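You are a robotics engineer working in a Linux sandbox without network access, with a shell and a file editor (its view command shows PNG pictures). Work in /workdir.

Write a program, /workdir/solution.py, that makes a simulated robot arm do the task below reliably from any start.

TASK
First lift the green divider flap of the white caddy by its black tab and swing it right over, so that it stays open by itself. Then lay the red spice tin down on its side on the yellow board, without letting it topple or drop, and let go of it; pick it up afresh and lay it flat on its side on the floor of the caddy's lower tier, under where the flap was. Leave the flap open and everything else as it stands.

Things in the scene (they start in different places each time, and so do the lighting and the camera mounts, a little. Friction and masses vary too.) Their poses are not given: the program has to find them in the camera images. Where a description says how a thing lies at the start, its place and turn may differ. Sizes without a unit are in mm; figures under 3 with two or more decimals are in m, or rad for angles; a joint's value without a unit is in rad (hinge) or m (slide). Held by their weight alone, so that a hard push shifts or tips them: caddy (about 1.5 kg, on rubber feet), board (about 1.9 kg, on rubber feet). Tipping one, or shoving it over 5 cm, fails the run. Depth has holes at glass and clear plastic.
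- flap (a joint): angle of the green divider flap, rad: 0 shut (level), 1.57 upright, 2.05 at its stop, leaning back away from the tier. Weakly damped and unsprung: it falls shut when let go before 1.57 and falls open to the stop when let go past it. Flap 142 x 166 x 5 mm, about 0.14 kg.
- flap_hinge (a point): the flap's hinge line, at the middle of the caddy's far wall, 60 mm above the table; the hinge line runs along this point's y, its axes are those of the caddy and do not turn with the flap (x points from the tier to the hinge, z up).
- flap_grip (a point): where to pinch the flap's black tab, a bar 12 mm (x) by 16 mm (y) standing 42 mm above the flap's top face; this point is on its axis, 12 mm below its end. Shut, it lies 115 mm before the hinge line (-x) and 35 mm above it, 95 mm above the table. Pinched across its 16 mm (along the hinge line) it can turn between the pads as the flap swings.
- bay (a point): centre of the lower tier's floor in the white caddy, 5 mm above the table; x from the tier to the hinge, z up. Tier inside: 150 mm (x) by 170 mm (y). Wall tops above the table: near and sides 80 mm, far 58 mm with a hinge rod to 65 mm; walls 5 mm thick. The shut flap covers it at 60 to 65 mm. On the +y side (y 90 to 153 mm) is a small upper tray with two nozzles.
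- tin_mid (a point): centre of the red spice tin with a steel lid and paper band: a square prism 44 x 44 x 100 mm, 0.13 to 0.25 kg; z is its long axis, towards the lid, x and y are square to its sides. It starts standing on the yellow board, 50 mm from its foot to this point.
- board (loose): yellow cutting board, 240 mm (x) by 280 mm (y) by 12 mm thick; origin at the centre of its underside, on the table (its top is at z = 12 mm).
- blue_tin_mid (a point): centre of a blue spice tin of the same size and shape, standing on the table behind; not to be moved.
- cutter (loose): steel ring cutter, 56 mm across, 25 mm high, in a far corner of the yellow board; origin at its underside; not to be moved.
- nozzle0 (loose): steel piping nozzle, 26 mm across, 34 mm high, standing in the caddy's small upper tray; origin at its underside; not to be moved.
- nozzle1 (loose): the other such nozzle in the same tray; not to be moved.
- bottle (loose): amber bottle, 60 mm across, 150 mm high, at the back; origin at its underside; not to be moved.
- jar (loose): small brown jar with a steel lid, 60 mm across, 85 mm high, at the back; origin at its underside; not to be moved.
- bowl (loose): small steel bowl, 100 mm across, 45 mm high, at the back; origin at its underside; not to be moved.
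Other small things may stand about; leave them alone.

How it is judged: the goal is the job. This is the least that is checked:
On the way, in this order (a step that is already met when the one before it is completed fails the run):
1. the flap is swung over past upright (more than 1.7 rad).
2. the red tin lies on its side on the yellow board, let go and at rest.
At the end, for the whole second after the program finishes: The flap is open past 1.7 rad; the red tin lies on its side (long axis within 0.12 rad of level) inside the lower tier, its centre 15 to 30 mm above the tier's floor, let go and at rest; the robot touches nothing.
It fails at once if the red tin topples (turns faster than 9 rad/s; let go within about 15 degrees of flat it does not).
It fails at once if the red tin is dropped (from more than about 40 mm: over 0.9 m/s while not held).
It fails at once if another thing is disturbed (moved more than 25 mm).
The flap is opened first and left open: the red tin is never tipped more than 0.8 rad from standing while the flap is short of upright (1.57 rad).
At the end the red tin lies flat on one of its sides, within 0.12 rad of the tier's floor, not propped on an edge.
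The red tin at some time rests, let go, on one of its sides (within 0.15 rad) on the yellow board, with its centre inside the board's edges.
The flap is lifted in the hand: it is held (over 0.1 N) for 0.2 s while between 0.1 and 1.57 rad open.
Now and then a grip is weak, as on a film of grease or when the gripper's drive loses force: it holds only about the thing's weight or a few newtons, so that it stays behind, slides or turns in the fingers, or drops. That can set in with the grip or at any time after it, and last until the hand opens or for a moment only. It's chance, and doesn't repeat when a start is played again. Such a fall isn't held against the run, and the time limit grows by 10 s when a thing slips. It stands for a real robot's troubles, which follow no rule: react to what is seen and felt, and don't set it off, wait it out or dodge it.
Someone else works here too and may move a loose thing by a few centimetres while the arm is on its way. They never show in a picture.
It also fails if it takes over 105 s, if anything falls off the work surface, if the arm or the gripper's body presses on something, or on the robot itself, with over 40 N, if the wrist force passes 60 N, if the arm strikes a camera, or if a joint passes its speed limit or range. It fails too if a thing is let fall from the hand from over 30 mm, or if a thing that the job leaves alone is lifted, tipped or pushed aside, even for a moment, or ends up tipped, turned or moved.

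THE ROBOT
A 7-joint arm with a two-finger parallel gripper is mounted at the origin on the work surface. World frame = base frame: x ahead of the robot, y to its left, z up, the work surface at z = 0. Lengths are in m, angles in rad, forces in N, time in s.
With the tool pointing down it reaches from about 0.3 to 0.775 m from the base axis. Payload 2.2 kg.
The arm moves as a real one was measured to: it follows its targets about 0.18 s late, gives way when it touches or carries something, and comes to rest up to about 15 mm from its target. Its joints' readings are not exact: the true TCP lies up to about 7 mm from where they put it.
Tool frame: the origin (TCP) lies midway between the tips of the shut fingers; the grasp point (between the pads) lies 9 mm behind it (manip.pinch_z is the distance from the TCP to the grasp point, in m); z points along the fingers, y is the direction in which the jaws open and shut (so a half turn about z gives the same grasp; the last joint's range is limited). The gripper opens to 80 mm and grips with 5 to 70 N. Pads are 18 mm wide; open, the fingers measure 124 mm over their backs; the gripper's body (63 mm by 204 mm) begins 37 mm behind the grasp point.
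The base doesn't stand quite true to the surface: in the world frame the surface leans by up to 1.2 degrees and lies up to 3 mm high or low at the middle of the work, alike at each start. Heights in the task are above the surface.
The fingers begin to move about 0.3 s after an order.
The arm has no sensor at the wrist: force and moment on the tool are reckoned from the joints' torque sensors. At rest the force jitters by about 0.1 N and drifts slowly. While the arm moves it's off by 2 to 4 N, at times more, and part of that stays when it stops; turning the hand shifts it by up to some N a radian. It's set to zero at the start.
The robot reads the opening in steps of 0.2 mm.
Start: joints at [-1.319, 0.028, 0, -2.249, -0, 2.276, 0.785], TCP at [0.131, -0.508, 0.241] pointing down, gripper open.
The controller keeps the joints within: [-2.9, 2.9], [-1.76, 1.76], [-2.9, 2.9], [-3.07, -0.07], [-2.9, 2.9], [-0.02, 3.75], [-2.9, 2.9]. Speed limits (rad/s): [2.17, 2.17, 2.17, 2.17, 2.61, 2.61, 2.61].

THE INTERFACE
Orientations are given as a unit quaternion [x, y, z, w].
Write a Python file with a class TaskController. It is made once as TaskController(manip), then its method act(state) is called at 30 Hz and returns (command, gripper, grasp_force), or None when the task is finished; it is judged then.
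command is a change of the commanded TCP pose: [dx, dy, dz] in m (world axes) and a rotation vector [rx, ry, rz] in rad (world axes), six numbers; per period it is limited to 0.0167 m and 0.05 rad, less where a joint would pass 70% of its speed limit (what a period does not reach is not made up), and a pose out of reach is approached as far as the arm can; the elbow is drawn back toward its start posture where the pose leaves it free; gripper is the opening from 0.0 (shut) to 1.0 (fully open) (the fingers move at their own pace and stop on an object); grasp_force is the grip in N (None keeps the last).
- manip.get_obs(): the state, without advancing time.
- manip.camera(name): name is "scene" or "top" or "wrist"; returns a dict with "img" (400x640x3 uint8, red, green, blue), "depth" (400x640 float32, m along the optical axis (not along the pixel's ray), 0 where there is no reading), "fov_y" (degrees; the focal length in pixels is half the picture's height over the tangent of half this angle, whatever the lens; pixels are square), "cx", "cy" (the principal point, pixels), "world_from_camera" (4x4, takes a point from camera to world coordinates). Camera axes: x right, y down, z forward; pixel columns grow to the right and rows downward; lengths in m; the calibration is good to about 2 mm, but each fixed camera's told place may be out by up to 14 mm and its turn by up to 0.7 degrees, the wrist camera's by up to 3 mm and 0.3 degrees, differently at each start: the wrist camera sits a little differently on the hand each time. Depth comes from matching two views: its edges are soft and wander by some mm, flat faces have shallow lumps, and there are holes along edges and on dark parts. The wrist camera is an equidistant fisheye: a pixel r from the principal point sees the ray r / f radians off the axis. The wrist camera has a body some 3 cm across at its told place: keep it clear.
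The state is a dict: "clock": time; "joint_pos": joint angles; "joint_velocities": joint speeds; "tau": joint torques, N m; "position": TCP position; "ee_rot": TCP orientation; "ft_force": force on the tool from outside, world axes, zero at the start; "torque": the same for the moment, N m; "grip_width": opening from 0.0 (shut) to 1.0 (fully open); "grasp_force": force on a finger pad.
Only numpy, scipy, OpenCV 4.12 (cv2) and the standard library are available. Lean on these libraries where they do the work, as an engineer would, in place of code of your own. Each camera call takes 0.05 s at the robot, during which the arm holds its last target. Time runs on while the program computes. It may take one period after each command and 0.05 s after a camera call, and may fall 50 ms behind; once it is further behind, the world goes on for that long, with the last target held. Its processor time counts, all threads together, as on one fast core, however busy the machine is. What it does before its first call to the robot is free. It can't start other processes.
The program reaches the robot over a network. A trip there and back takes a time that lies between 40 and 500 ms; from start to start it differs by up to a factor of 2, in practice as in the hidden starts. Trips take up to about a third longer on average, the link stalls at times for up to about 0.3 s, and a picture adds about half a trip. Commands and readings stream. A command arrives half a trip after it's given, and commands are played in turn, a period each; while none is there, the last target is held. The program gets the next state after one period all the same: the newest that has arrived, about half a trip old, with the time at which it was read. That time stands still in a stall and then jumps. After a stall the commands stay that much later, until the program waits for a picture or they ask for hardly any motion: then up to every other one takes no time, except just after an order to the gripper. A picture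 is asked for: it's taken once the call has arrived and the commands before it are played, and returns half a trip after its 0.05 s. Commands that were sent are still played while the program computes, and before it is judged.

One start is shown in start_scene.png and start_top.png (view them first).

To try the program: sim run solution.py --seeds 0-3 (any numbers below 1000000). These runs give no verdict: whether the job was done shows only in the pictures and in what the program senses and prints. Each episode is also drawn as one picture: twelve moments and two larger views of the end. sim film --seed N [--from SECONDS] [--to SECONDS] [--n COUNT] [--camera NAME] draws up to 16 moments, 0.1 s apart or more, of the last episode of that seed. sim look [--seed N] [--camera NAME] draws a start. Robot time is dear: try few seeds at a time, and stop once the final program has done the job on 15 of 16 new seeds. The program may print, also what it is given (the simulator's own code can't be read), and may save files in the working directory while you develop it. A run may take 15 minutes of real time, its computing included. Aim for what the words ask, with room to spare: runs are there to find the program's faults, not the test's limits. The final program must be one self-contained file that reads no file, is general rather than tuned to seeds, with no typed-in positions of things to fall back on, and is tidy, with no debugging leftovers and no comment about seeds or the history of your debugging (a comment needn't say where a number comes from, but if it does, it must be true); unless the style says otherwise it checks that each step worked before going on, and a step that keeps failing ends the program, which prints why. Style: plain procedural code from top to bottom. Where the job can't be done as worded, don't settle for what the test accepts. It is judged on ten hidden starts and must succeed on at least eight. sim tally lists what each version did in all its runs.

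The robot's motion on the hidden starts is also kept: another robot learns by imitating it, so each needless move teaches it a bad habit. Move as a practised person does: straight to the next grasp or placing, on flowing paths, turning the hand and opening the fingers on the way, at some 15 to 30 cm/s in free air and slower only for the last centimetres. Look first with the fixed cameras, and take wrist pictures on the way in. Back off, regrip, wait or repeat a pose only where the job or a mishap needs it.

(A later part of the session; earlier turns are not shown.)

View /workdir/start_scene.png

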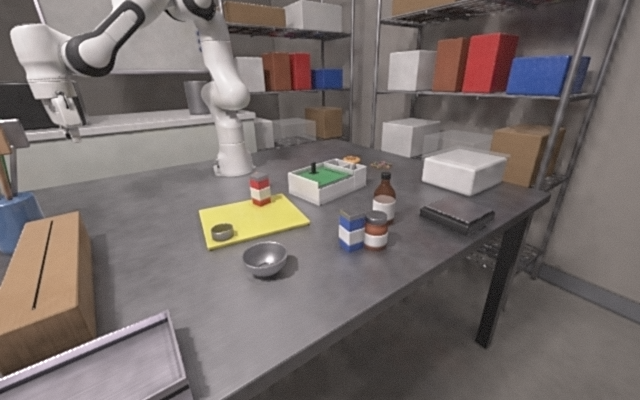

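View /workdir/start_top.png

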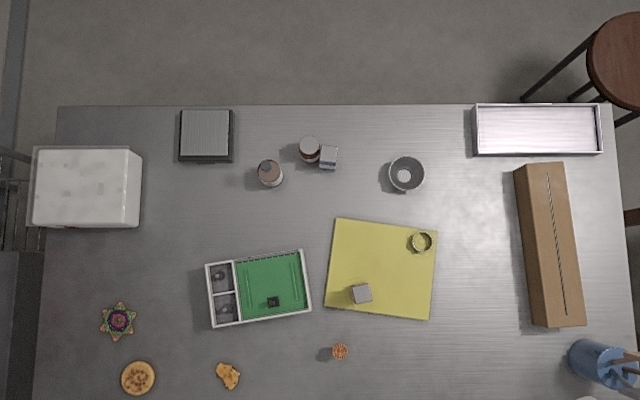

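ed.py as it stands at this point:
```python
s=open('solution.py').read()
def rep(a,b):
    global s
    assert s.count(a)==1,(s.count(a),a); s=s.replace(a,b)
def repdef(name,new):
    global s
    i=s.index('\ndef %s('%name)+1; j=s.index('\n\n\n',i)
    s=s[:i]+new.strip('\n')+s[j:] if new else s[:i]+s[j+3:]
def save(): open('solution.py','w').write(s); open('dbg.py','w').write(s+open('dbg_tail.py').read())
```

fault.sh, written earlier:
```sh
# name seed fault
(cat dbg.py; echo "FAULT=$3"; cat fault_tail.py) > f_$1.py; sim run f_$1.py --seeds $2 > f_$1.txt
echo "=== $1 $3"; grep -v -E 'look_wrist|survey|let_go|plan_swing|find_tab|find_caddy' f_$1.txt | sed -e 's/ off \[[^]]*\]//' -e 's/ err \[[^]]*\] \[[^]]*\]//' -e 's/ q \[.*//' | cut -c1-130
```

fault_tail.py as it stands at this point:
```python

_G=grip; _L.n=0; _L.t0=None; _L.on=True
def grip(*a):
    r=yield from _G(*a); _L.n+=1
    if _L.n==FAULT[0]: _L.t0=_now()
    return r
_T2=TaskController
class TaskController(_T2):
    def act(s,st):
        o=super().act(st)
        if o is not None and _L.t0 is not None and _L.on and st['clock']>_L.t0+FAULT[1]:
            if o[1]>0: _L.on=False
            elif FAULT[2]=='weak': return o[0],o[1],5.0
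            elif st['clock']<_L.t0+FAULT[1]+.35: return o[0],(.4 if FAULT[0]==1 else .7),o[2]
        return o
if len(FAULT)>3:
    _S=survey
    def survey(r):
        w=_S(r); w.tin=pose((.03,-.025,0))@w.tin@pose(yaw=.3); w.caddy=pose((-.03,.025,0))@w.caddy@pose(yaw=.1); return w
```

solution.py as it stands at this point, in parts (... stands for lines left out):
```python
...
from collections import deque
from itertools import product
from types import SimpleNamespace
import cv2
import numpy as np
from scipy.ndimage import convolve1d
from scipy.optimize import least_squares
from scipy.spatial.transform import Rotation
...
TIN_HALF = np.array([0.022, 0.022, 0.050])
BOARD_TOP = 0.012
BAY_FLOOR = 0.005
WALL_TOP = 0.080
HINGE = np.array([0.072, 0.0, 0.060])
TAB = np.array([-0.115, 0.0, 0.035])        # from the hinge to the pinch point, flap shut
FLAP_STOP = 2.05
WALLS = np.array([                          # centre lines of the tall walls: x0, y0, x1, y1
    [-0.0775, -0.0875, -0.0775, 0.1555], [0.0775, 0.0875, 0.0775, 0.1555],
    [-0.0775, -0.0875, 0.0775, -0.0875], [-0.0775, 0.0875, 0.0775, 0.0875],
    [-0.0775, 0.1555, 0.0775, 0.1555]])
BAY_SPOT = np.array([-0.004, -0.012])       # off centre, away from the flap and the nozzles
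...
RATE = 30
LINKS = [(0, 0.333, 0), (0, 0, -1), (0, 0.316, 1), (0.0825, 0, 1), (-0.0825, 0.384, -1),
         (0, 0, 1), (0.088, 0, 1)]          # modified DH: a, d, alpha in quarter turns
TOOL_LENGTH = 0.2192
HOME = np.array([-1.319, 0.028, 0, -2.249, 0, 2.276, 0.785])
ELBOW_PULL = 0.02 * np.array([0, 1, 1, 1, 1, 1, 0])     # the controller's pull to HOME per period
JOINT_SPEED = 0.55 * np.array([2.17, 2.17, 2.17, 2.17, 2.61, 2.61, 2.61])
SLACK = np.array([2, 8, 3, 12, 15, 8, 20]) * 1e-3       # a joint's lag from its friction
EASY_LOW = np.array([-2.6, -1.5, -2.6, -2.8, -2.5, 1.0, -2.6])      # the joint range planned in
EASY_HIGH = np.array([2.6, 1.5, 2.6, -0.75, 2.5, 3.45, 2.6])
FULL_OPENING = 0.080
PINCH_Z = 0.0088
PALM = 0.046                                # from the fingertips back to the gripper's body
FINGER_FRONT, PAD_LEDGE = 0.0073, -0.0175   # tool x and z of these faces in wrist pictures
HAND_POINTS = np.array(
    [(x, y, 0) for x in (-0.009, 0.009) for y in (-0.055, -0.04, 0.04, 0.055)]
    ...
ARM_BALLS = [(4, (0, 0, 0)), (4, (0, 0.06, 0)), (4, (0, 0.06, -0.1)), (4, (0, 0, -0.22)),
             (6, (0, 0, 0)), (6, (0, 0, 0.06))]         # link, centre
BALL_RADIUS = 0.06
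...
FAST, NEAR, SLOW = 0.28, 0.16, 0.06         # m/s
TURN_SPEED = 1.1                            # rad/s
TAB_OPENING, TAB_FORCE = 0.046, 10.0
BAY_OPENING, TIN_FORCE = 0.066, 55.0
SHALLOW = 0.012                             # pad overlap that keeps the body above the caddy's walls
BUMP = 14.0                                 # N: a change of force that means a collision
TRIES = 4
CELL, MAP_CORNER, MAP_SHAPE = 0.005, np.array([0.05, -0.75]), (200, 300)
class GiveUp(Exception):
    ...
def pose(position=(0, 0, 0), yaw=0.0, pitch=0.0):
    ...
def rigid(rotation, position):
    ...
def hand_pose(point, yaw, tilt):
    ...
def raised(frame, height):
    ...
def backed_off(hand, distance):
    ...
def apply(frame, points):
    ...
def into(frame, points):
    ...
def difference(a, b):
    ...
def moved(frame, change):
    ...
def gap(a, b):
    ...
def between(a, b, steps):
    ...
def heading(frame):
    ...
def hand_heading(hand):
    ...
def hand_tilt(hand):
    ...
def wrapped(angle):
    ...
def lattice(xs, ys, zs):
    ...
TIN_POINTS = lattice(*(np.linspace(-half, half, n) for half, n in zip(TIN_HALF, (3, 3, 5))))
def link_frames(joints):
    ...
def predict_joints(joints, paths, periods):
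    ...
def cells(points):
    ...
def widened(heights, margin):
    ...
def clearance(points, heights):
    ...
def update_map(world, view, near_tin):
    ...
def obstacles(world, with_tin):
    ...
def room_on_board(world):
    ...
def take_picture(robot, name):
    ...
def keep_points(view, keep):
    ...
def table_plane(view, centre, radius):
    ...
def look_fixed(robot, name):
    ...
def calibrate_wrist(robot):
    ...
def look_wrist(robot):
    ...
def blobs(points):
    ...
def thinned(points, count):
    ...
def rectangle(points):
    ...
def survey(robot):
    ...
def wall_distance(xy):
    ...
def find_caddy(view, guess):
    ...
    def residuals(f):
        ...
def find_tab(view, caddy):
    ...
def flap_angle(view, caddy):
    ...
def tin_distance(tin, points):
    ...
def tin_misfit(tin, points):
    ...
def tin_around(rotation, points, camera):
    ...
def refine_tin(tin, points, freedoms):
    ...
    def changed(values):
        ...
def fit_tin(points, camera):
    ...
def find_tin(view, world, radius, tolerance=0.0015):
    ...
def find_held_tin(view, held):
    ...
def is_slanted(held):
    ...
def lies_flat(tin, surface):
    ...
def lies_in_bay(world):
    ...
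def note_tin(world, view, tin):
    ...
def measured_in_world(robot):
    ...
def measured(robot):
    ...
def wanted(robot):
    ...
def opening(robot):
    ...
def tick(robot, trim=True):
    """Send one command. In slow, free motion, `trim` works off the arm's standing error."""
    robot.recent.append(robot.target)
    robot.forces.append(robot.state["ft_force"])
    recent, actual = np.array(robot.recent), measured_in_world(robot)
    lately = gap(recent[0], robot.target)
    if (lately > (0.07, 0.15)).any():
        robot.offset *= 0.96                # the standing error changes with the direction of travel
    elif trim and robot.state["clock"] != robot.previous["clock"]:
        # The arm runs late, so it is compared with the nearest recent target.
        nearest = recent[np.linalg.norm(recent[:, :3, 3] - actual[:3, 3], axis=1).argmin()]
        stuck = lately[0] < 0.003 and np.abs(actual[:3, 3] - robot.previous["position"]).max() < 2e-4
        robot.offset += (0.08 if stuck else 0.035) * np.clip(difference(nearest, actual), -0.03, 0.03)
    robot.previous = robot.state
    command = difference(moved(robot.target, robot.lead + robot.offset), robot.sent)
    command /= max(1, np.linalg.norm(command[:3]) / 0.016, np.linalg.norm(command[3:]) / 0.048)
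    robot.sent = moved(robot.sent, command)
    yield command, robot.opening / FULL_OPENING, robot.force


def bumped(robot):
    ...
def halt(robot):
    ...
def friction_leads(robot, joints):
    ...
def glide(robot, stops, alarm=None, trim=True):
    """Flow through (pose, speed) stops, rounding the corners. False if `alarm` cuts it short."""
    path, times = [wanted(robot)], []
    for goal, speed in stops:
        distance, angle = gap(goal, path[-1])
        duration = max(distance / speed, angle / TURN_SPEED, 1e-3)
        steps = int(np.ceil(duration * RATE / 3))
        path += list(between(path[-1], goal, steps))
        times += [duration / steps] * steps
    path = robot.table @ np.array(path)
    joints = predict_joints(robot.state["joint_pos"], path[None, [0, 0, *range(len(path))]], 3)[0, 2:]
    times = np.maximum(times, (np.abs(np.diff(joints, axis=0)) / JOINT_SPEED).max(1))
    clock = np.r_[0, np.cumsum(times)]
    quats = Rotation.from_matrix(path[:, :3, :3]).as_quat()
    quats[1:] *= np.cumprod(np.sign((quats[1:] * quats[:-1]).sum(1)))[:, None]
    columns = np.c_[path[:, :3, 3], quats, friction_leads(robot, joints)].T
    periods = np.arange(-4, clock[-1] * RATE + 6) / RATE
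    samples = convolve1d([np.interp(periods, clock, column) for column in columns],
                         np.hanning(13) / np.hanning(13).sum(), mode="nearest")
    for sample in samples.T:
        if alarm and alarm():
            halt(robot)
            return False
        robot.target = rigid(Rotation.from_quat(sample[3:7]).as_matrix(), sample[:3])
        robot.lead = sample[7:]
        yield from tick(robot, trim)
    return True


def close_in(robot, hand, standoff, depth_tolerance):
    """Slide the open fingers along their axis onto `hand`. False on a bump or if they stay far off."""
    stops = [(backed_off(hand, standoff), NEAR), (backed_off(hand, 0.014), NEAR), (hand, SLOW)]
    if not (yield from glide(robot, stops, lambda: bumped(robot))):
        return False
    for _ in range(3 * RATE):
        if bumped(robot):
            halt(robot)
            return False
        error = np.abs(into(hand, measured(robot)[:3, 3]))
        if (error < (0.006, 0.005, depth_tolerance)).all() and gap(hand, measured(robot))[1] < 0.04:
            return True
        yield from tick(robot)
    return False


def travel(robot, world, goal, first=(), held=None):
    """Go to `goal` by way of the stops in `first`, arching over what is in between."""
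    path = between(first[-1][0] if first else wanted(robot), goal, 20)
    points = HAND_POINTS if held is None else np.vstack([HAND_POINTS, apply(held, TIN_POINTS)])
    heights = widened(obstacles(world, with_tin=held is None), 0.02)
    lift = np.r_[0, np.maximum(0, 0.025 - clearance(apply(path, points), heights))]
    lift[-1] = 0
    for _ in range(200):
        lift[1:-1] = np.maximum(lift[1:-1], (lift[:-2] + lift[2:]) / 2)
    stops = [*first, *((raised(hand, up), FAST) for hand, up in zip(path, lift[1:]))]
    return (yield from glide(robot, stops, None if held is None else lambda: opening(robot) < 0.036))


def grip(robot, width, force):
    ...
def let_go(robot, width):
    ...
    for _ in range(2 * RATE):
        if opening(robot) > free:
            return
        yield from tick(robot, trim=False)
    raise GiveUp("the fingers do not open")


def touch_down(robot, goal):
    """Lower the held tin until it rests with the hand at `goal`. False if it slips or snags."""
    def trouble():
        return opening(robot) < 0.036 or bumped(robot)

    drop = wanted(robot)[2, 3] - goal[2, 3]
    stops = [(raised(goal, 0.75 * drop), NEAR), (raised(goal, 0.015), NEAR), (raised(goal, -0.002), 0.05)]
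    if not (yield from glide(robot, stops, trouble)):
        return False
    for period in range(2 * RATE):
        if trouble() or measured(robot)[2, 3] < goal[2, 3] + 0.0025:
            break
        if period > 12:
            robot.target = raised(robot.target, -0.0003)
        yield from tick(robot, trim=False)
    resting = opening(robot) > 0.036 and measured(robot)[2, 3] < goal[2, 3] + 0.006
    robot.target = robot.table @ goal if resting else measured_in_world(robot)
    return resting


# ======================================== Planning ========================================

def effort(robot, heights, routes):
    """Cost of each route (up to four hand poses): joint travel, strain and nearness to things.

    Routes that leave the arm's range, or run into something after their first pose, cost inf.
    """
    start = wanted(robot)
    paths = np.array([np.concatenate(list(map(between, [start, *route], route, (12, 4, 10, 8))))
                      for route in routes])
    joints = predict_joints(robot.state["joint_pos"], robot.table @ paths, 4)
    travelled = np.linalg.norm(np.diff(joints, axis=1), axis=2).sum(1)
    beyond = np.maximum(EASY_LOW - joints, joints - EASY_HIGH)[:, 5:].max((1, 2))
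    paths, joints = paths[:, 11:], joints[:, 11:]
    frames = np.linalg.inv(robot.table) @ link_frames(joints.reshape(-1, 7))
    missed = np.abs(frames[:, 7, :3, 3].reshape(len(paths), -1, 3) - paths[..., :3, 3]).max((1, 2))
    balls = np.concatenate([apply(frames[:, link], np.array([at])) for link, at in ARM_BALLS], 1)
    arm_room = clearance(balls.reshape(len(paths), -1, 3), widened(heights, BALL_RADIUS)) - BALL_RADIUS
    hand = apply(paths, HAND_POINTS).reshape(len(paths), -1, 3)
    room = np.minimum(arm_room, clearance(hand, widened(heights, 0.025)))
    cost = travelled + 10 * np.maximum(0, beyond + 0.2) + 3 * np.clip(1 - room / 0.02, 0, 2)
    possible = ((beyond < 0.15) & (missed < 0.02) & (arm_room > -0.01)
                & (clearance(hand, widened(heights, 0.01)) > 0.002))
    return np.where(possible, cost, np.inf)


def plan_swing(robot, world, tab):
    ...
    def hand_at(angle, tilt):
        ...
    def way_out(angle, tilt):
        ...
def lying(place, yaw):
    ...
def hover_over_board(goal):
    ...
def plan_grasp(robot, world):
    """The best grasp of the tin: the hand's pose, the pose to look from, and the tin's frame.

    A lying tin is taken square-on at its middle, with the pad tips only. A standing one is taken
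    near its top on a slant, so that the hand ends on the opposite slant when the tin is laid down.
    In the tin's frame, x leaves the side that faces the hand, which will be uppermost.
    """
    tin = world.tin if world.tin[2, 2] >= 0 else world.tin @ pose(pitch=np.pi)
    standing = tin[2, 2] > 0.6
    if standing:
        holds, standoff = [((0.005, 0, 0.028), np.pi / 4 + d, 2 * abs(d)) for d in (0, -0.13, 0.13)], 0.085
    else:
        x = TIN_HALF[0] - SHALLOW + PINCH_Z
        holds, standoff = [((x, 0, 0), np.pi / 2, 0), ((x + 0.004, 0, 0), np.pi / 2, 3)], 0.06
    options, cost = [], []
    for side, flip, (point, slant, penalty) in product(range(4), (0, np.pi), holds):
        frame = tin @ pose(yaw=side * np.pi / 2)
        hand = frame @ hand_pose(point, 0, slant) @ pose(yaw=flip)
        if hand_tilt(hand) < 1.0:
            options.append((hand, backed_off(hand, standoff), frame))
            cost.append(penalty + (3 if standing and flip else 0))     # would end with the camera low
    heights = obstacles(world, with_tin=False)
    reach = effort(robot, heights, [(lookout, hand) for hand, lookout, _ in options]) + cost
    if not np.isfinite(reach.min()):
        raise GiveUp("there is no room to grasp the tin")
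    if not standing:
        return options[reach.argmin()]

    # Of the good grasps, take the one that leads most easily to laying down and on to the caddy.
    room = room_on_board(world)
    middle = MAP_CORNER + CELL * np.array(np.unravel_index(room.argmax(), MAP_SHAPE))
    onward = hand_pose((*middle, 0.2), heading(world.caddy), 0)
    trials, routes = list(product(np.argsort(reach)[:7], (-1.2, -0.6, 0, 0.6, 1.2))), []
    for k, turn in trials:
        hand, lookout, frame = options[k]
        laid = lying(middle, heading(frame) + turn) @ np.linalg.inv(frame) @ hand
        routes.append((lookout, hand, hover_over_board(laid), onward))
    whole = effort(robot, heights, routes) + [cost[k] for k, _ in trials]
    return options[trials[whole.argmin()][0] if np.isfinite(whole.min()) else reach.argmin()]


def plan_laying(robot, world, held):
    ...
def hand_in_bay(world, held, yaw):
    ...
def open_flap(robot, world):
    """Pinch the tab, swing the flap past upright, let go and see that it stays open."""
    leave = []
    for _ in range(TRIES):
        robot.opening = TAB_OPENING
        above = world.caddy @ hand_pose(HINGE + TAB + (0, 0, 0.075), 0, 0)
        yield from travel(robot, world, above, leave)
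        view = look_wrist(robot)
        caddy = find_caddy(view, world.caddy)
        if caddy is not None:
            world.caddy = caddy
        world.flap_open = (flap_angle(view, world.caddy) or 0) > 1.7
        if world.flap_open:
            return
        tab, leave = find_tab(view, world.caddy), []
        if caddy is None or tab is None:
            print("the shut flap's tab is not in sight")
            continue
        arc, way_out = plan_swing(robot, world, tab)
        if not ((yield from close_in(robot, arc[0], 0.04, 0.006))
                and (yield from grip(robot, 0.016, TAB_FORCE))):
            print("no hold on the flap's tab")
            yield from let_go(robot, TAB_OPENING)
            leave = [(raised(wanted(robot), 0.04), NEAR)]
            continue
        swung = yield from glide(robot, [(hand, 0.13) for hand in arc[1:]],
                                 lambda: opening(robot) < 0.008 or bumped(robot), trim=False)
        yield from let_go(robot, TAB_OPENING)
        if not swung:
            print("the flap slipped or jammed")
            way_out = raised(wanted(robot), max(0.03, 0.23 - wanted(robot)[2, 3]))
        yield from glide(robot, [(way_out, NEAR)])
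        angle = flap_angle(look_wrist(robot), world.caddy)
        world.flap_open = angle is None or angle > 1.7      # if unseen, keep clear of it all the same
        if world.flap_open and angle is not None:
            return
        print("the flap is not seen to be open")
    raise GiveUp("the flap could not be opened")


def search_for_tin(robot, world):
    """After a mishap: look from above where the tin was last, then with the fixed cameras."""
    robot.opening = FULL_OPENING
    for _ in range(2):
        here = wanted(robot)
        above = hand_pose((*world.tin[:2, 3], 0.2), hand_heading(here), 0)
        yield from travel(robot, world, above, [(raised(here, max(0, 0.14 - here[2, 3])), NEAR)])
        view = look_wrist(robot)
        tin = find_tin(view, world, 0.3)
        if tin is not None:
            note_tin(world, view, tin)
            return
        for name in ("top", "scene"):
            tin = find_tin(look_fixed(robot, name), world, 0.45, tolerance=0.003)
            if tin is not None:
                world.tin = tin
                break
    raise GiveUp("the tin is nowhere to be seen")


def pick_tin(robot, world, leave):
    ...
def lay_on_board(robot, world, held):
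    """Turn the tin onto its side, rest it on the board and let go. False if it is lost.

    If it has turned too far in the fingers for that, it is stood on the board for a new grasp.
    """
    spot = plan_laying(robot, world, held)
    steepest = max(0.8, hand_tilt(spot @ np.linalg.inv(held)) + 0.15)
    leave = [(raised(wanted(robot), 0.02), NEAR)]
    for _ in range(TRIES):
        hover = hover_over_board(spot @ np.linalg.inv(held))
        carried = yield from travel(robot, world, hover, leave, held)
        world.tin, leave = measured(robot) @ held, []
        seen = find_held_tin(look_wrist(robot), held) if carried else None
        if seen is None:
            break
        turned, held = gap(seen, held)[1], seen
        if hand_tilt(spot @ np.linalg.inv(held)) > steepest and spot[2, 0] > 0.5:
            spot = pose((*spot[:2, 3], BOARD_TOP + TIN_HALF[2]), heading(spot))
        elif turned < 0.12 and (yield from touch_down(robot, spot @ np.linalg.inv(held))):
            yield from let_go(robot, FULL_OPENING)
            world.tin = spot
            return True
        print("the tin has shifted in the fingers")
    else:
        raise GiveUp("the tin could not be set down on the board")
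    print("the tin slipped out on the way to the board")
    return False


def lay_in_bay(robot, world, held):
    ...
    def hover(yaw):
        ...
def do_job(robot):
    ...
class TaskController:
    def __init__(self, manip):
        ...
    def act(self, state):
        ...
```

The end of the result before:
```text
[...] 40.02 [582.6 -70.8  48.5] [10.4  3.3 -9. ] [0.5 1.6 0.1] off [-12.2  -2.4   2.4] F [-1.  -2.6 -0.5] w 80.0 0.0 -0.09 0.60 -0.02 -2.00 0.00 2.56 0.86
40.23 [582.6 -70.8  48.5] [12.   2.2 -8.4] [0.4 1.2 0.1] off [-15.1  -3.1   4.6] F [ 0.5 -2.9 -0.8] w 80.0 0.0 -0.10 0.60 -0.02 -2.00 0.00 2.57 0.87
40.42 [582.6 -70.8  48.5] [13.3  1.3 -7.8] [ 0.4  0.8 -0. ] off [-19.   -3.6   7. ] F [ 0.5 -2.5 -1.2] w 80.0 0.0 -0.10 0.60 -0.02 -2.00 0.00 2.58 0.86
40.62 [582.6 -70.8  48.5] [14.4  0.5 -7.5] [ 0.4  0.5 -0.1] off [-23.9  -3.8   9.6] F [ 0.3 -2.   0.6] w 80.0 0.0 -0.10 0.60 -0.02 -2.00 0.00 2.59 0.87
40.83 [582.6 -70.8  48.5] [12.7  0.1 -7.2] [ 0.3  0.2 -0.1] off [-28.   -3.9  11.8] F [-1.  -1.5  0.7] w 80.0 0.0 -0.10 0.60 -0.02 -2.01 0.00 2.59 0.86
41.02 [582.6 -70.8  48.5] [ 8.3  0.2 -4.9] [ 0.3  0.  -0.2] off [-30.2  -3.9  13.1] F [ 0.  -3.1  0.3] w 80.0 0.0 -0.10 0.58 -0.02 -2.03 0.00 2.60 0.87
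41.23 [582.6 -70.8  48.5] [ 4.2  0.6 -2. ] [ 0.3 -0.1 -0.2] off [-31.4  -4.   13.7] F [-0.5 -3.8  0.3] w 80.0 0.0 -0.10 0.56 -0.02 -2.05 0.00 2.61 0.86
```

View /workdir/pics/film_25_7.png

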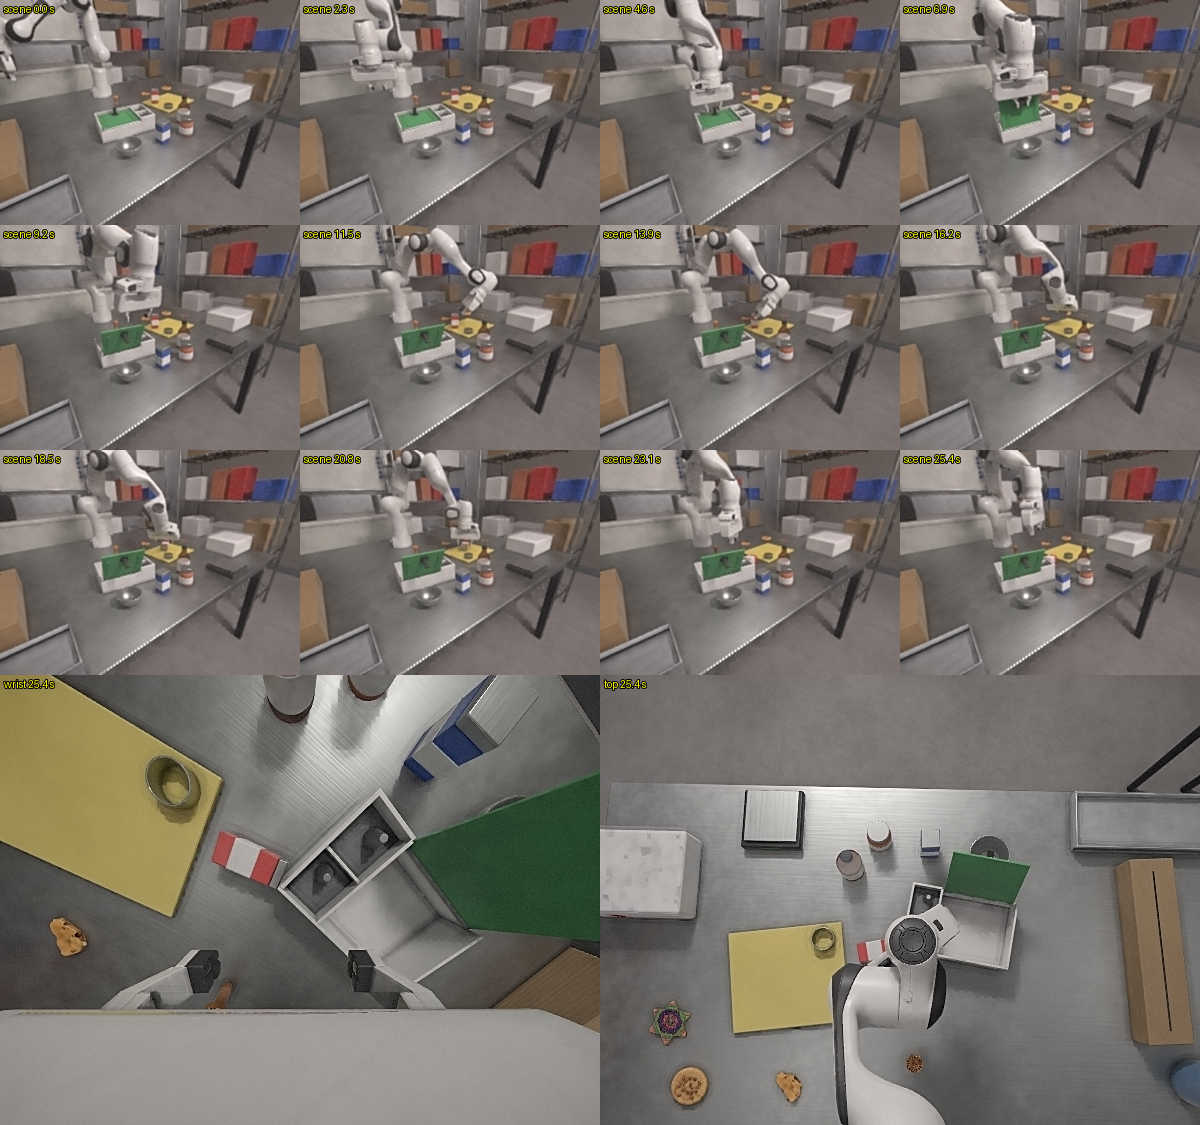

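```bash
cd /workdir; python3 - <<'E'
from ed import *
import ed
rep("""    robot.previous = robot.state
""","""        # More than the arm's usual error means that a command was cut short: correct the tally.
        excess = robot.offset - np.clip(robot.offset, -USUAL_ERROR, USUAL_ERROR)
        robot.offset, robot.sent = robot.offset - excess, moved(robot.sent, -excess)
    robot.previous = robot.state
""")
rep("EASY_LOW =","USUAL_ERROR = np.array([0.01, 0.01, 0.01, 0.03, 0.03, 0.03])     # of the tool at rest\nEASY_LOW =")
repdef('halt','''
def lost_tin(robot):
    return abs(opening(robot) - 2 * TIN_HALF[0]) > 0.005
''')
rep('''False if `alarm` cuts it short."""''','''False if `alarm` cuts it short.

    After a bump the target is eased back to where the arm was, so that it stops pushing.
    """''')
rep("""        if alarm and alarm():
            halt(robot)
            return False
""","""        if alarm and alarm(robot):
            if bumped(robot):
                yield from ease_off(robot)
            return False
""")
rep("""def close_in(""",'''def ease_off(robot):
    yield from glide(robot, [(measured(robot), FAST)], trim=False)


def close_in(''')
rep("stops, lambda: bumped(robot))):","stops, bumped)):")
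rep("""        if bumped(robot):
            halt(robot)
            return False
        error""","""        if bumped(robot):
            break
        error""")
rep("""            return True
        yield from tick(robot)
    return False
""","""            return True
        yield from tick(robot)
    yield from ease_off(robot)
    return False
""")
rep("None if held is None else lambda: opening(robot) < 0.036","None if held is None else lost_tin")
rep("lambda: opening(robot) < 0.008 or bumped(robot)","lambda r: opening(r) < 0.008 or bumped(r)")
repdef('touch_down','''
def touch_down(robot, goal):
    """Lower the held tin until it rests with the hand at `goal`. False if it slips or snags."""
    drop = wanted(robot)[2, 3] - goal[2, 3]
    stops = [(raised(goal, 0.75 * drop), NEAR), (raised(goal, 0.015), NEAR), (raised(goal, -0.002), 0.05)]
    if not (yield from glide(robot, stops, lambda r: lost_tin(r) or bumped(r))):
        return False
    for period in range(2 * RATE):
        if lost_tin(robot) or bumped(robot) or measured(robot)[2, 3] < goal[2, 3] + 0.0025:
            break
        if period > 12:
            robot.target = raised(robot.target, -0.0003)
        yield from tick(robot, trim=False)
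    if lost_tin(robot) or measured(robot)[2, 3] > goal[2, 3] + 0.006:
        yield from ease_off(robot)
        return False
    robot.target = raised(robot.target, 0.002)
    return True
''')
rep("""        x = TIN_HALF[0] - SHALLOW + PINCH_Z
        holds, standoff = [((x, 0, 0), np.pi / 2, 0), ((x + 0.004, 0, 0), np.pi / 2, 3)], 0.06
""","""        holds = [((TIN_HALF[0] - SHALLOW + PINCH_Z + out, 0, along), np.pi / 2, 500 * out + 100 * abs(along))
                 for out in (0, 0.005) for along in (0, -0.02, 0.02)]
        standoff = 0.06
""")
rep("""        holds, standoff = [((0.005, 0, 0.028), np.pi / 4 + d, 2 * abs(d)) for d in (0, -0.13, 0.13)], 0.085
""","""        holds = [((0.005, 0, 0.028), np.pi / 4 + more, 2 * abs(more)) for more in (0, -0.13, 0.13)]
        standoff = 0.085
""")
rep("    if standing:\n        holds","    if standing:        # holds: grasp point in the tin's frame, slant, penalty\n        holds")
rep("""    cost = travelled + 10 * np.maximum(0, beyond + 0.2) + 3 * np.clip(1 - room / 0.02, 0, 2)
    possible = ((beyond < 0.15) & (missed < 0.02) & (arm_room > -0.01)
                & (clearance(hand, widened(heights, 0.01)) > 0.002))
""","""    tight = clearance(hand, widened(heights, 0.012)) < 0.004
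    cost = travelled + 10 * np.maximum(0, beyond + 0.2) + 3 * np.clip(1 - room / 0.02, 0, 2) + 15 * tight
    possible = ((beyond < 0.15) & (missed < 0.02) & (arm_room > -0.01)
                & (clearance(hand, widened(heights, 0.005)) > -0.001))
""")
rep("""NEAR)])
        view = look_wrist(robot)
        tin = find_tin(view, world, 0.3)""","""NEAR)])
        for _ in range(RATE):
            if opening(robot) < 0.9 * FULL_OPENING:
                yield from tick(robot)
        view = look_wrist(robot)
        tin = find_tin(view, world, 0.3)""")
save()
t=open('fault_tail.py').read().replace("return o[0],o[1],5.0","return o[0],FAULT_W/80,5.0").replace("_G=grip;","FAULT_W=43.95\n_G=grip;"); open('fault_tail.py','w').write(t)
E
(bash fault.sh a 10 "(1,0.8,'drop',1)" > a.txt &  bash fault.sh b 6 "(2,0.0,'weak')" >b.txt & bash fault.sh d 7 "(3,1.0,'drop')" > d.txt & bash fault.sh e 9 "(3,1.45,'drop')" > e.txt; wait); cat a.txt; for x in b d e; do awk '/^ +[0-9]/ && $1<13 {next} {print}' $x.txt; done
```

```text
=== a (1,0.8,'drop',1)
seed 10: ran (38.63 s, 0.35 s of it while the program computed)
  peaks (forces smoothed over 0.04 s; joint_speed as a share of its limit): {'wrist_N': 6.49, 'joint_speed': 0.62}
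  printed:
    3.72 travel True dt 3.24 F [ 0.2 -3.4 -0.5] w 46.1 0.0
    4.06   flap_angle 4ms 0.06354336879427172
    5.20 close_in True dt 1.14 F [-1.4 -3.3 -1. ] w 46.1 0.0
    6.00 grip True dt 0.80 F [-3.7  0.5  4.1] w 15.8 10.0
    8.73 the flap slipped or jammed
    9.95   flap_angle 0ms 0.07425358551946791
    9.95 the flap is not seen to be open
    11.46 travel True dt 1.51 F [ 1.6 -2.6  1.4] w 46.1 0.0
    11.73   flap_angle 0ms 0.0858904037543195
    12.67 close_in True dt 0.93 F [ 0.8 -1.9  0.1] w 46.1 0.0
    13.47 grip True dt 0.81 F [ 1.7 -5.7  0.9] w 15.8 10.0
    17.50   flap_angle 0ms 2.100019060445996
    17.50   plan_grasp 59ms p[ 653.1 -100.4   83. ] z[ 0.498  0.352 -0.793] y[ 0.58 -0.82  0.  ]
    19.71 travel True dt 2.21 F [ 1.3 -3.   1.5] w 80.0 0.0
    19.96   find_tin 11ms p[623.1 -82.5  62.2] z[0. 0. 1.] y[-0.34  0.94  0.  ]
    19.96   plan_grasp 59ms p[622.7 -81.3  84. ] z[-0.237  0.666 -0.707] y[0.94 0.34 0.  ]
    21.62 travel True dt 1.67 F [2.2 1.4 0.1] w 80.0 0.0
    21.88   find_tin 15ms p[621.9 -85.6  62.2] z[0. 0. 1.] y[-0.33  0.94  0.  ]
    21.88   plan_grasp 67ms p[621.5 -84.5  84. ] z[-0.236  0.667 -0.707] y[0.94 0.33 0.  ]
    23.31 close_in True dt 1.43 F [ 3.2 -0.1 -1.4] w 80.0 0.0
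    24.20 grip True dt 0.89 F [ 4.1  0.2 -0.9] w 43.4 55.0
    24.20   plan_laying 35ms p[547.5 -87.5  34. ] z[0.982 0.187 0.   ] y[ 0.19 -0.98  0.  ]
    26.68 travel True dt 2.48 F [ 1.8 -2.7 -2. ] w 43.4 55.0
    27.06   find_held_tin 3ms p[-14.3   0.   14.7] z[ 0.704  0.    -0.711] y[-0.  1. -0.]
    28.07 touch_down True dt 1.01 F [ 1.  -2.   0.4] w 43.4 55.0
    28.63   plan_grasp 15ms p[547.5 -87.5  44. ] z[ 0. -0. -1.] y[ 0.19 -0.98  0.  ]
    30.17 travel True dt 1.53 F [ 1.5 -3.8  0.9] w 80.0 0.0
    30.43   find_tin 11ms p[549.5 -84.4  34.2] z[0.982 0.188 0.   ] y[-0.19  0.98  0.  ]
    30.43   plan_grasp 15ms p[549.5 -84.4  44.2] z[ 0. -0. -1.] y[ 0.19 -0.98  0.  ]
    31.46 close_in True dt 1.03 F [ 0.5 -3.3 -1.1] w 80.0 0.0
    32.33 grip True dt 0.87 F [ 0.9 -2.6 -0.3] w 43.4 55.2
    33.86 travel True dt 1.53 F [ 0.1 -4.5 -0.9] w 43.4 55.0
    34.22   find_held_tin 3ms p[-0.2  0.  10.9] z[1.    0.    0.004] y[-0.  1. -0.]
    35.48 touch_down True dt 1.27 F [-0.8 -3.  -0.6] w 43.4 55.0
    37.21   find_tin 12ms p[531.9 176.   27.4] z[-0.982  0.189  0.   ] y[-0.19 -0.98  0.  ]
    37.21 done: the flap is open and the tin lies in the lower tier
    37.21 /workdir/data/r21455_26389.pkl mount [ 0.0713  0.0111 -0.0912]
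seed 10 drawn, picture: /workdir/pics/film_28_10.png
1 run
=== b (2,0.0,'weak')
seed 6: ran (37.65 s, 0.4 s of it while the program computed)
  peaks (forces smoothed over 0.04 s; joint_speed as a share of its limit): {'wrist_N': 36.2, 'joint_speed': 0.57}
  printed:
    13.90 grip True dt 0.97 F [-7.3 -7.4  1.4] w 43.4 54.9
    13.90   plan_laying 31ms p[532.5 -57.5  34. ] z[-0.068 -0.998  0.   ] y[-1.    0.07  0.  ]
    15.90 travel True dt 2.00 F [-5.7 -6.4 -2.3] w 43.9 0.0
    16.25   find_held_tin 16ms p[24.1 -0.   0. ] z[-0.738 -0.    -0.675] y[ 0. -1. -0.]
    17.44 touch_down False dt 1.19 F [-9.6 -6.7 10.2] w 46.1 5.0
    17.44 the tin has shifted in the fingers
    17.85 travel True dt 0.41 F [-5.7 -4.6 -4.1] w 46.1 4.8
    18.23   find_held_tin 8ms p[-15.5  -0.   18.9] z[ 0.633 -0.    -0.774] y[ 0. -1.  0.]
    18.23 the tin has shifted in the fingers
    18.67 travel True dt 0.43 F [-6.6 -7.1 -3.5] w 46.1 4.8
    18.92   find_held_tin 4ms p[-15.5  -0.   18.9] z[ 0.631 -0.    -0.775] y[ 0. -1.  0.]
    19.72 touch_down True dt 0.80 F [-7.3 -7.4  0.4] w 46.1 4.7
    20.35   plan_grasp 37ms p[532.6 -56.3  83.8] z[ 0.048  0.705 -0.707] y[ 1.   -0.07  0.  ]
    21.15 travel True dt 0.80 F [-6.5 -3.5 -4.8] w 80.0 0.0
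    21.54   find_tin 7ms p[519.4 -75.5  62. ] z[0. 0. 1.] y[-0.99  0.17  0.  ]
    21.54   plan_grasp 50ms p[519.6 -74.3  83.8] z[ 0.121  0.697 -0.707] y[ 0.99 -0.17  0.  ]
    22.62 close_in True dt 1.08 F [-6.2 -5.  -4. ] w 80.0 0.0
    23.49 grip True dt 0.88 F [-8.4 -6.4  0.4] w 43.4 54.8
    23.49   plan_laying 31ms p[517.5 -72.5  34. ] z[0.754 0.657 0.   ] y[ 0.66 -0.75  0.  ]
    25.56 travel True dt 2.07 F [-7.6 -3.2  1. ] w 43.4 54.9
    25.80   find_held_tin 4ms p[-12.8   0.    9.8] z[ 0.705  0.    -0.709] y[-0.  1. -0.]
    26.89 touch_down True dt 1.09 F [-9.  -4.1  2.3] w 43.4 54.9
    27.53   plan_grasp 10ms p[517.5 -72.5  44. ] z[-0.  0. -1.] y[ 0.66 -0.75  0.  ]
    28.83 travel True dt 1.30 F [-7.8 -5.3  0.4] w 80.0 0.0
    29.16   find_tin 15ms p[517.  -72.2  34.2] z[0.763 0.646 0.   ] y[-0.65  0.76  0.  ]
    29.16   plan_grasp 18ms p[517.  -72.2  44.2] z[ 0. -0. -1.] y[ 0.65 -0.76  0.  ]
    30.27 close_in True dt 1.12 F [-7.7 -6.5  0.4] w 80.0 0.0
    31.14 grip True dt 0.87 F [-8.6 -4.7  0.8] w 43.4 55.0
    32.98 travel True dt 1.84 F [-6.3 -1.2 -2.2] w 43.2 55.0
    33.29   find_held_tin 8ms p[-0.   0.  11.6] z[1.    0.    0.003] y[-0.  1. -0.]
    34.52 touch_down True dt 1.23 F [-6.7 -2.  -0.7] w 43.2 55.0
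    36.22   find_tin 12ms p[460.1 248.2  27.4] z[ 0.999 -0.044  0.   ] y[0.04 1.   0.  ]
    36.22 done: the flap is open and the tin lies in the lower tier
    36.22 /workdir/data/r21457_26382.pkl mount [ 0.0693  0.0084 -0.0897]
seed 6 drawn, picture: /workdir/pics/film_27_6.png
1 run
=== d (3,1.0,'drop')
seed 7: ran (33.71 s, 0.38 s of it while the program computed)
  peaks (forces smoothed over 0.04 s; joint_speed as a share of its limit): {'wrist_N': 6.13, 'joint_speed': 0.54}
  printed:
    13.45 grip True dt 1.09 F [-3.3  1.6  2.5] w 43.4 54.9
    13.45   plan_laying 31ms p[427.5 302.5  34. ] z[ 0.587 -0.809  0.   ] y[-0.81 -0.59  0.  ]
    15.66 travel True dt 2.21 F [-3.4 -6.8  0. ] w 43.4 54.9
    16.12   find_held_tin 3ms p[16.2 -0.  14.4] z[-0.707 -0.    -0.708] y[ 0. -1. -0.]
    17.23 touch_down True dt 1.11 F [-2.8 -4.7  0.7] w 43.4 54.9
    17.76   plan_grasp 7ms p[427.5 302.5  44. ] z[-0. -0. -1.] y[0.81 0.59 0.  ]
    19.12 travel True dt 1.36 F [-3.  -5.2 -0.6] w 80.0 0.0
    19.35   find_tin 16ms p[430.9 305.6  34.3] z[-0.622  0.783  0.   ] y[-0.78 -0.62  0.  ]
    19.35   plan_grasp 11ms p[430.9 305.6  44.3] z[ 0.  0. -1.] y[0.78 0.62 0.  ]
    20.37 close_in True dt 1.02 F [-4.8 -4.4 -0.5] w 80.0 0.0
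    21.21 grip True dt 0.84 F [-5.7 -4.3  2.6] w 43.4 55.0
    22.77 travel False dt 1.57 F [-5.1 -0.2 -0.2] w 50.9 0.0
    22.77 the tin slipped out on the way to the bay
    23.44 travel True dt 0.67 F [-6.5 -1.2 -0.7] w 60.9 0.0
    23.80   find_tin 11ms p[530.5  74.3  22.1] z[0.052 0.999 0.   ] y[-1.    0.05  0.  ]
    23.80   plan_grasp 10ms p[531.6  94.3  32.1] z[ 0. -0. -1.] y[ 1.   -0.05  0.  ]
    24.73 travel True dt 0.93 F [-5.4 -1.8  0.5] w 80.0 0.0
    24.97   find_tin 11ms p[532.   76.4  22.1] z[0.041 0.999 0.   ] y[-1.    0.04  0.  ]
    24.97   plan_grasp 11ms p[532.8  96.4  32.1] z[ 0. -0. -1.] y[ 1.   -0.04  0.  ]
    25.98 close_in True dt 1.01 F [-6.2 -1.2  0.5] w 80.0 0.0
    26.84 grip True dt 0.87 F [-5.3 -0.9 -0.3] w 43.2 55.0
    29.11 travel True dt 2.27 F [-2.2  1.  -0.5] w 43.2 55.0
    29.38   find_held_tin 7ms p[-19.3  -0.   12.3] z[1.    0.    0.001] y[-0.  1. -0.]
    30.63 touch_down True dt 1.26 F [-4.3  2.6 -0.7] w 43.2 55.0
    32.29   find_tin 15ms p[ 585.4 -162.8   27.5] z[-0.985  0.172  0.   ] y[-0.17 -0.99  0.  ]
    32.29 done: the flap is open and the tin lies in the lower tier
    32.29 /workdir/data/r21449_26388.pkl mount [ 0.0693  0.0103 -0.0905]
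seed 7 drawn, picture: /workdir/pics/film_29_7.png
1 run
=== e (3,1.45,'drop')
seed 9: ran (24.73 s, 0.19 s of it while the program computed)
  peaks (forces smoothed over 0.04 s; joint_speed as a share of its limit): {'wrist_N': 6.04, 'joint_speed': 0.5}
  printed:
    14.70 travel True dt 1.94 F [-6.3  1.9 -2. ] w 43.4 54.9
    14.93   find_held_tin 8ms p[20.6  0.  13.1] z[-0.796  0.    -0.605] y[-0. -1.  0.]
    16.03 touch_down True dt 1.10 F [-8.3 -1.3 -2.7] w 43.4 54.9
    16.57   plan_grasp 15ms p[667.5 242.5  44. ] z[-0. -0. -1.] y[ 1.   -0.07  0.  ]
    17.77 travel True dt 1.20 F [-8.   1.8  1. ] w 80.0 0.0
    18.01   find_tin 8ms p[669.7 241.1  34.3] z[0.083 0.997 0.   ] y[-1.    0.08  0.  ]
    18.01   plan_grasp 9ms p[669.7 241.1  44.3] z[ 0. -0. -1.] y[ 1.   -0.08  0.  ]
    18.98 close_in True dt 0.97 F [-5.9  2.  -0.9] w 80.0 0.0
    19.82 grip True dt 0.84 F [-5.   1.2  1.4] w 43.4 55.0
    21.94 travel False dt 2.12 F [-2.2  4.2 -3. ] w 51.6 0.0
    21.94 the tin slipped out on the way to the bay
    22.73 travel True dt 0.79 F [-3.4  0.7 -1.4] w 51.2 0.0
    23.32   find_tin 7ms p[ 553.  -221.6   27.5] z[0.984 0.179 0.   ] y[-0.18  0.98  0.  ]
    23.32 done: the flap is open and the tin lies in the lower tier
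    23.32 /workdir/data/r21445_26379.pkl mount [ 0.0695  0.0082 -0.0908]
seed 9 drawn, picture: /workdir/pics/film_26_9.png
1 run
```

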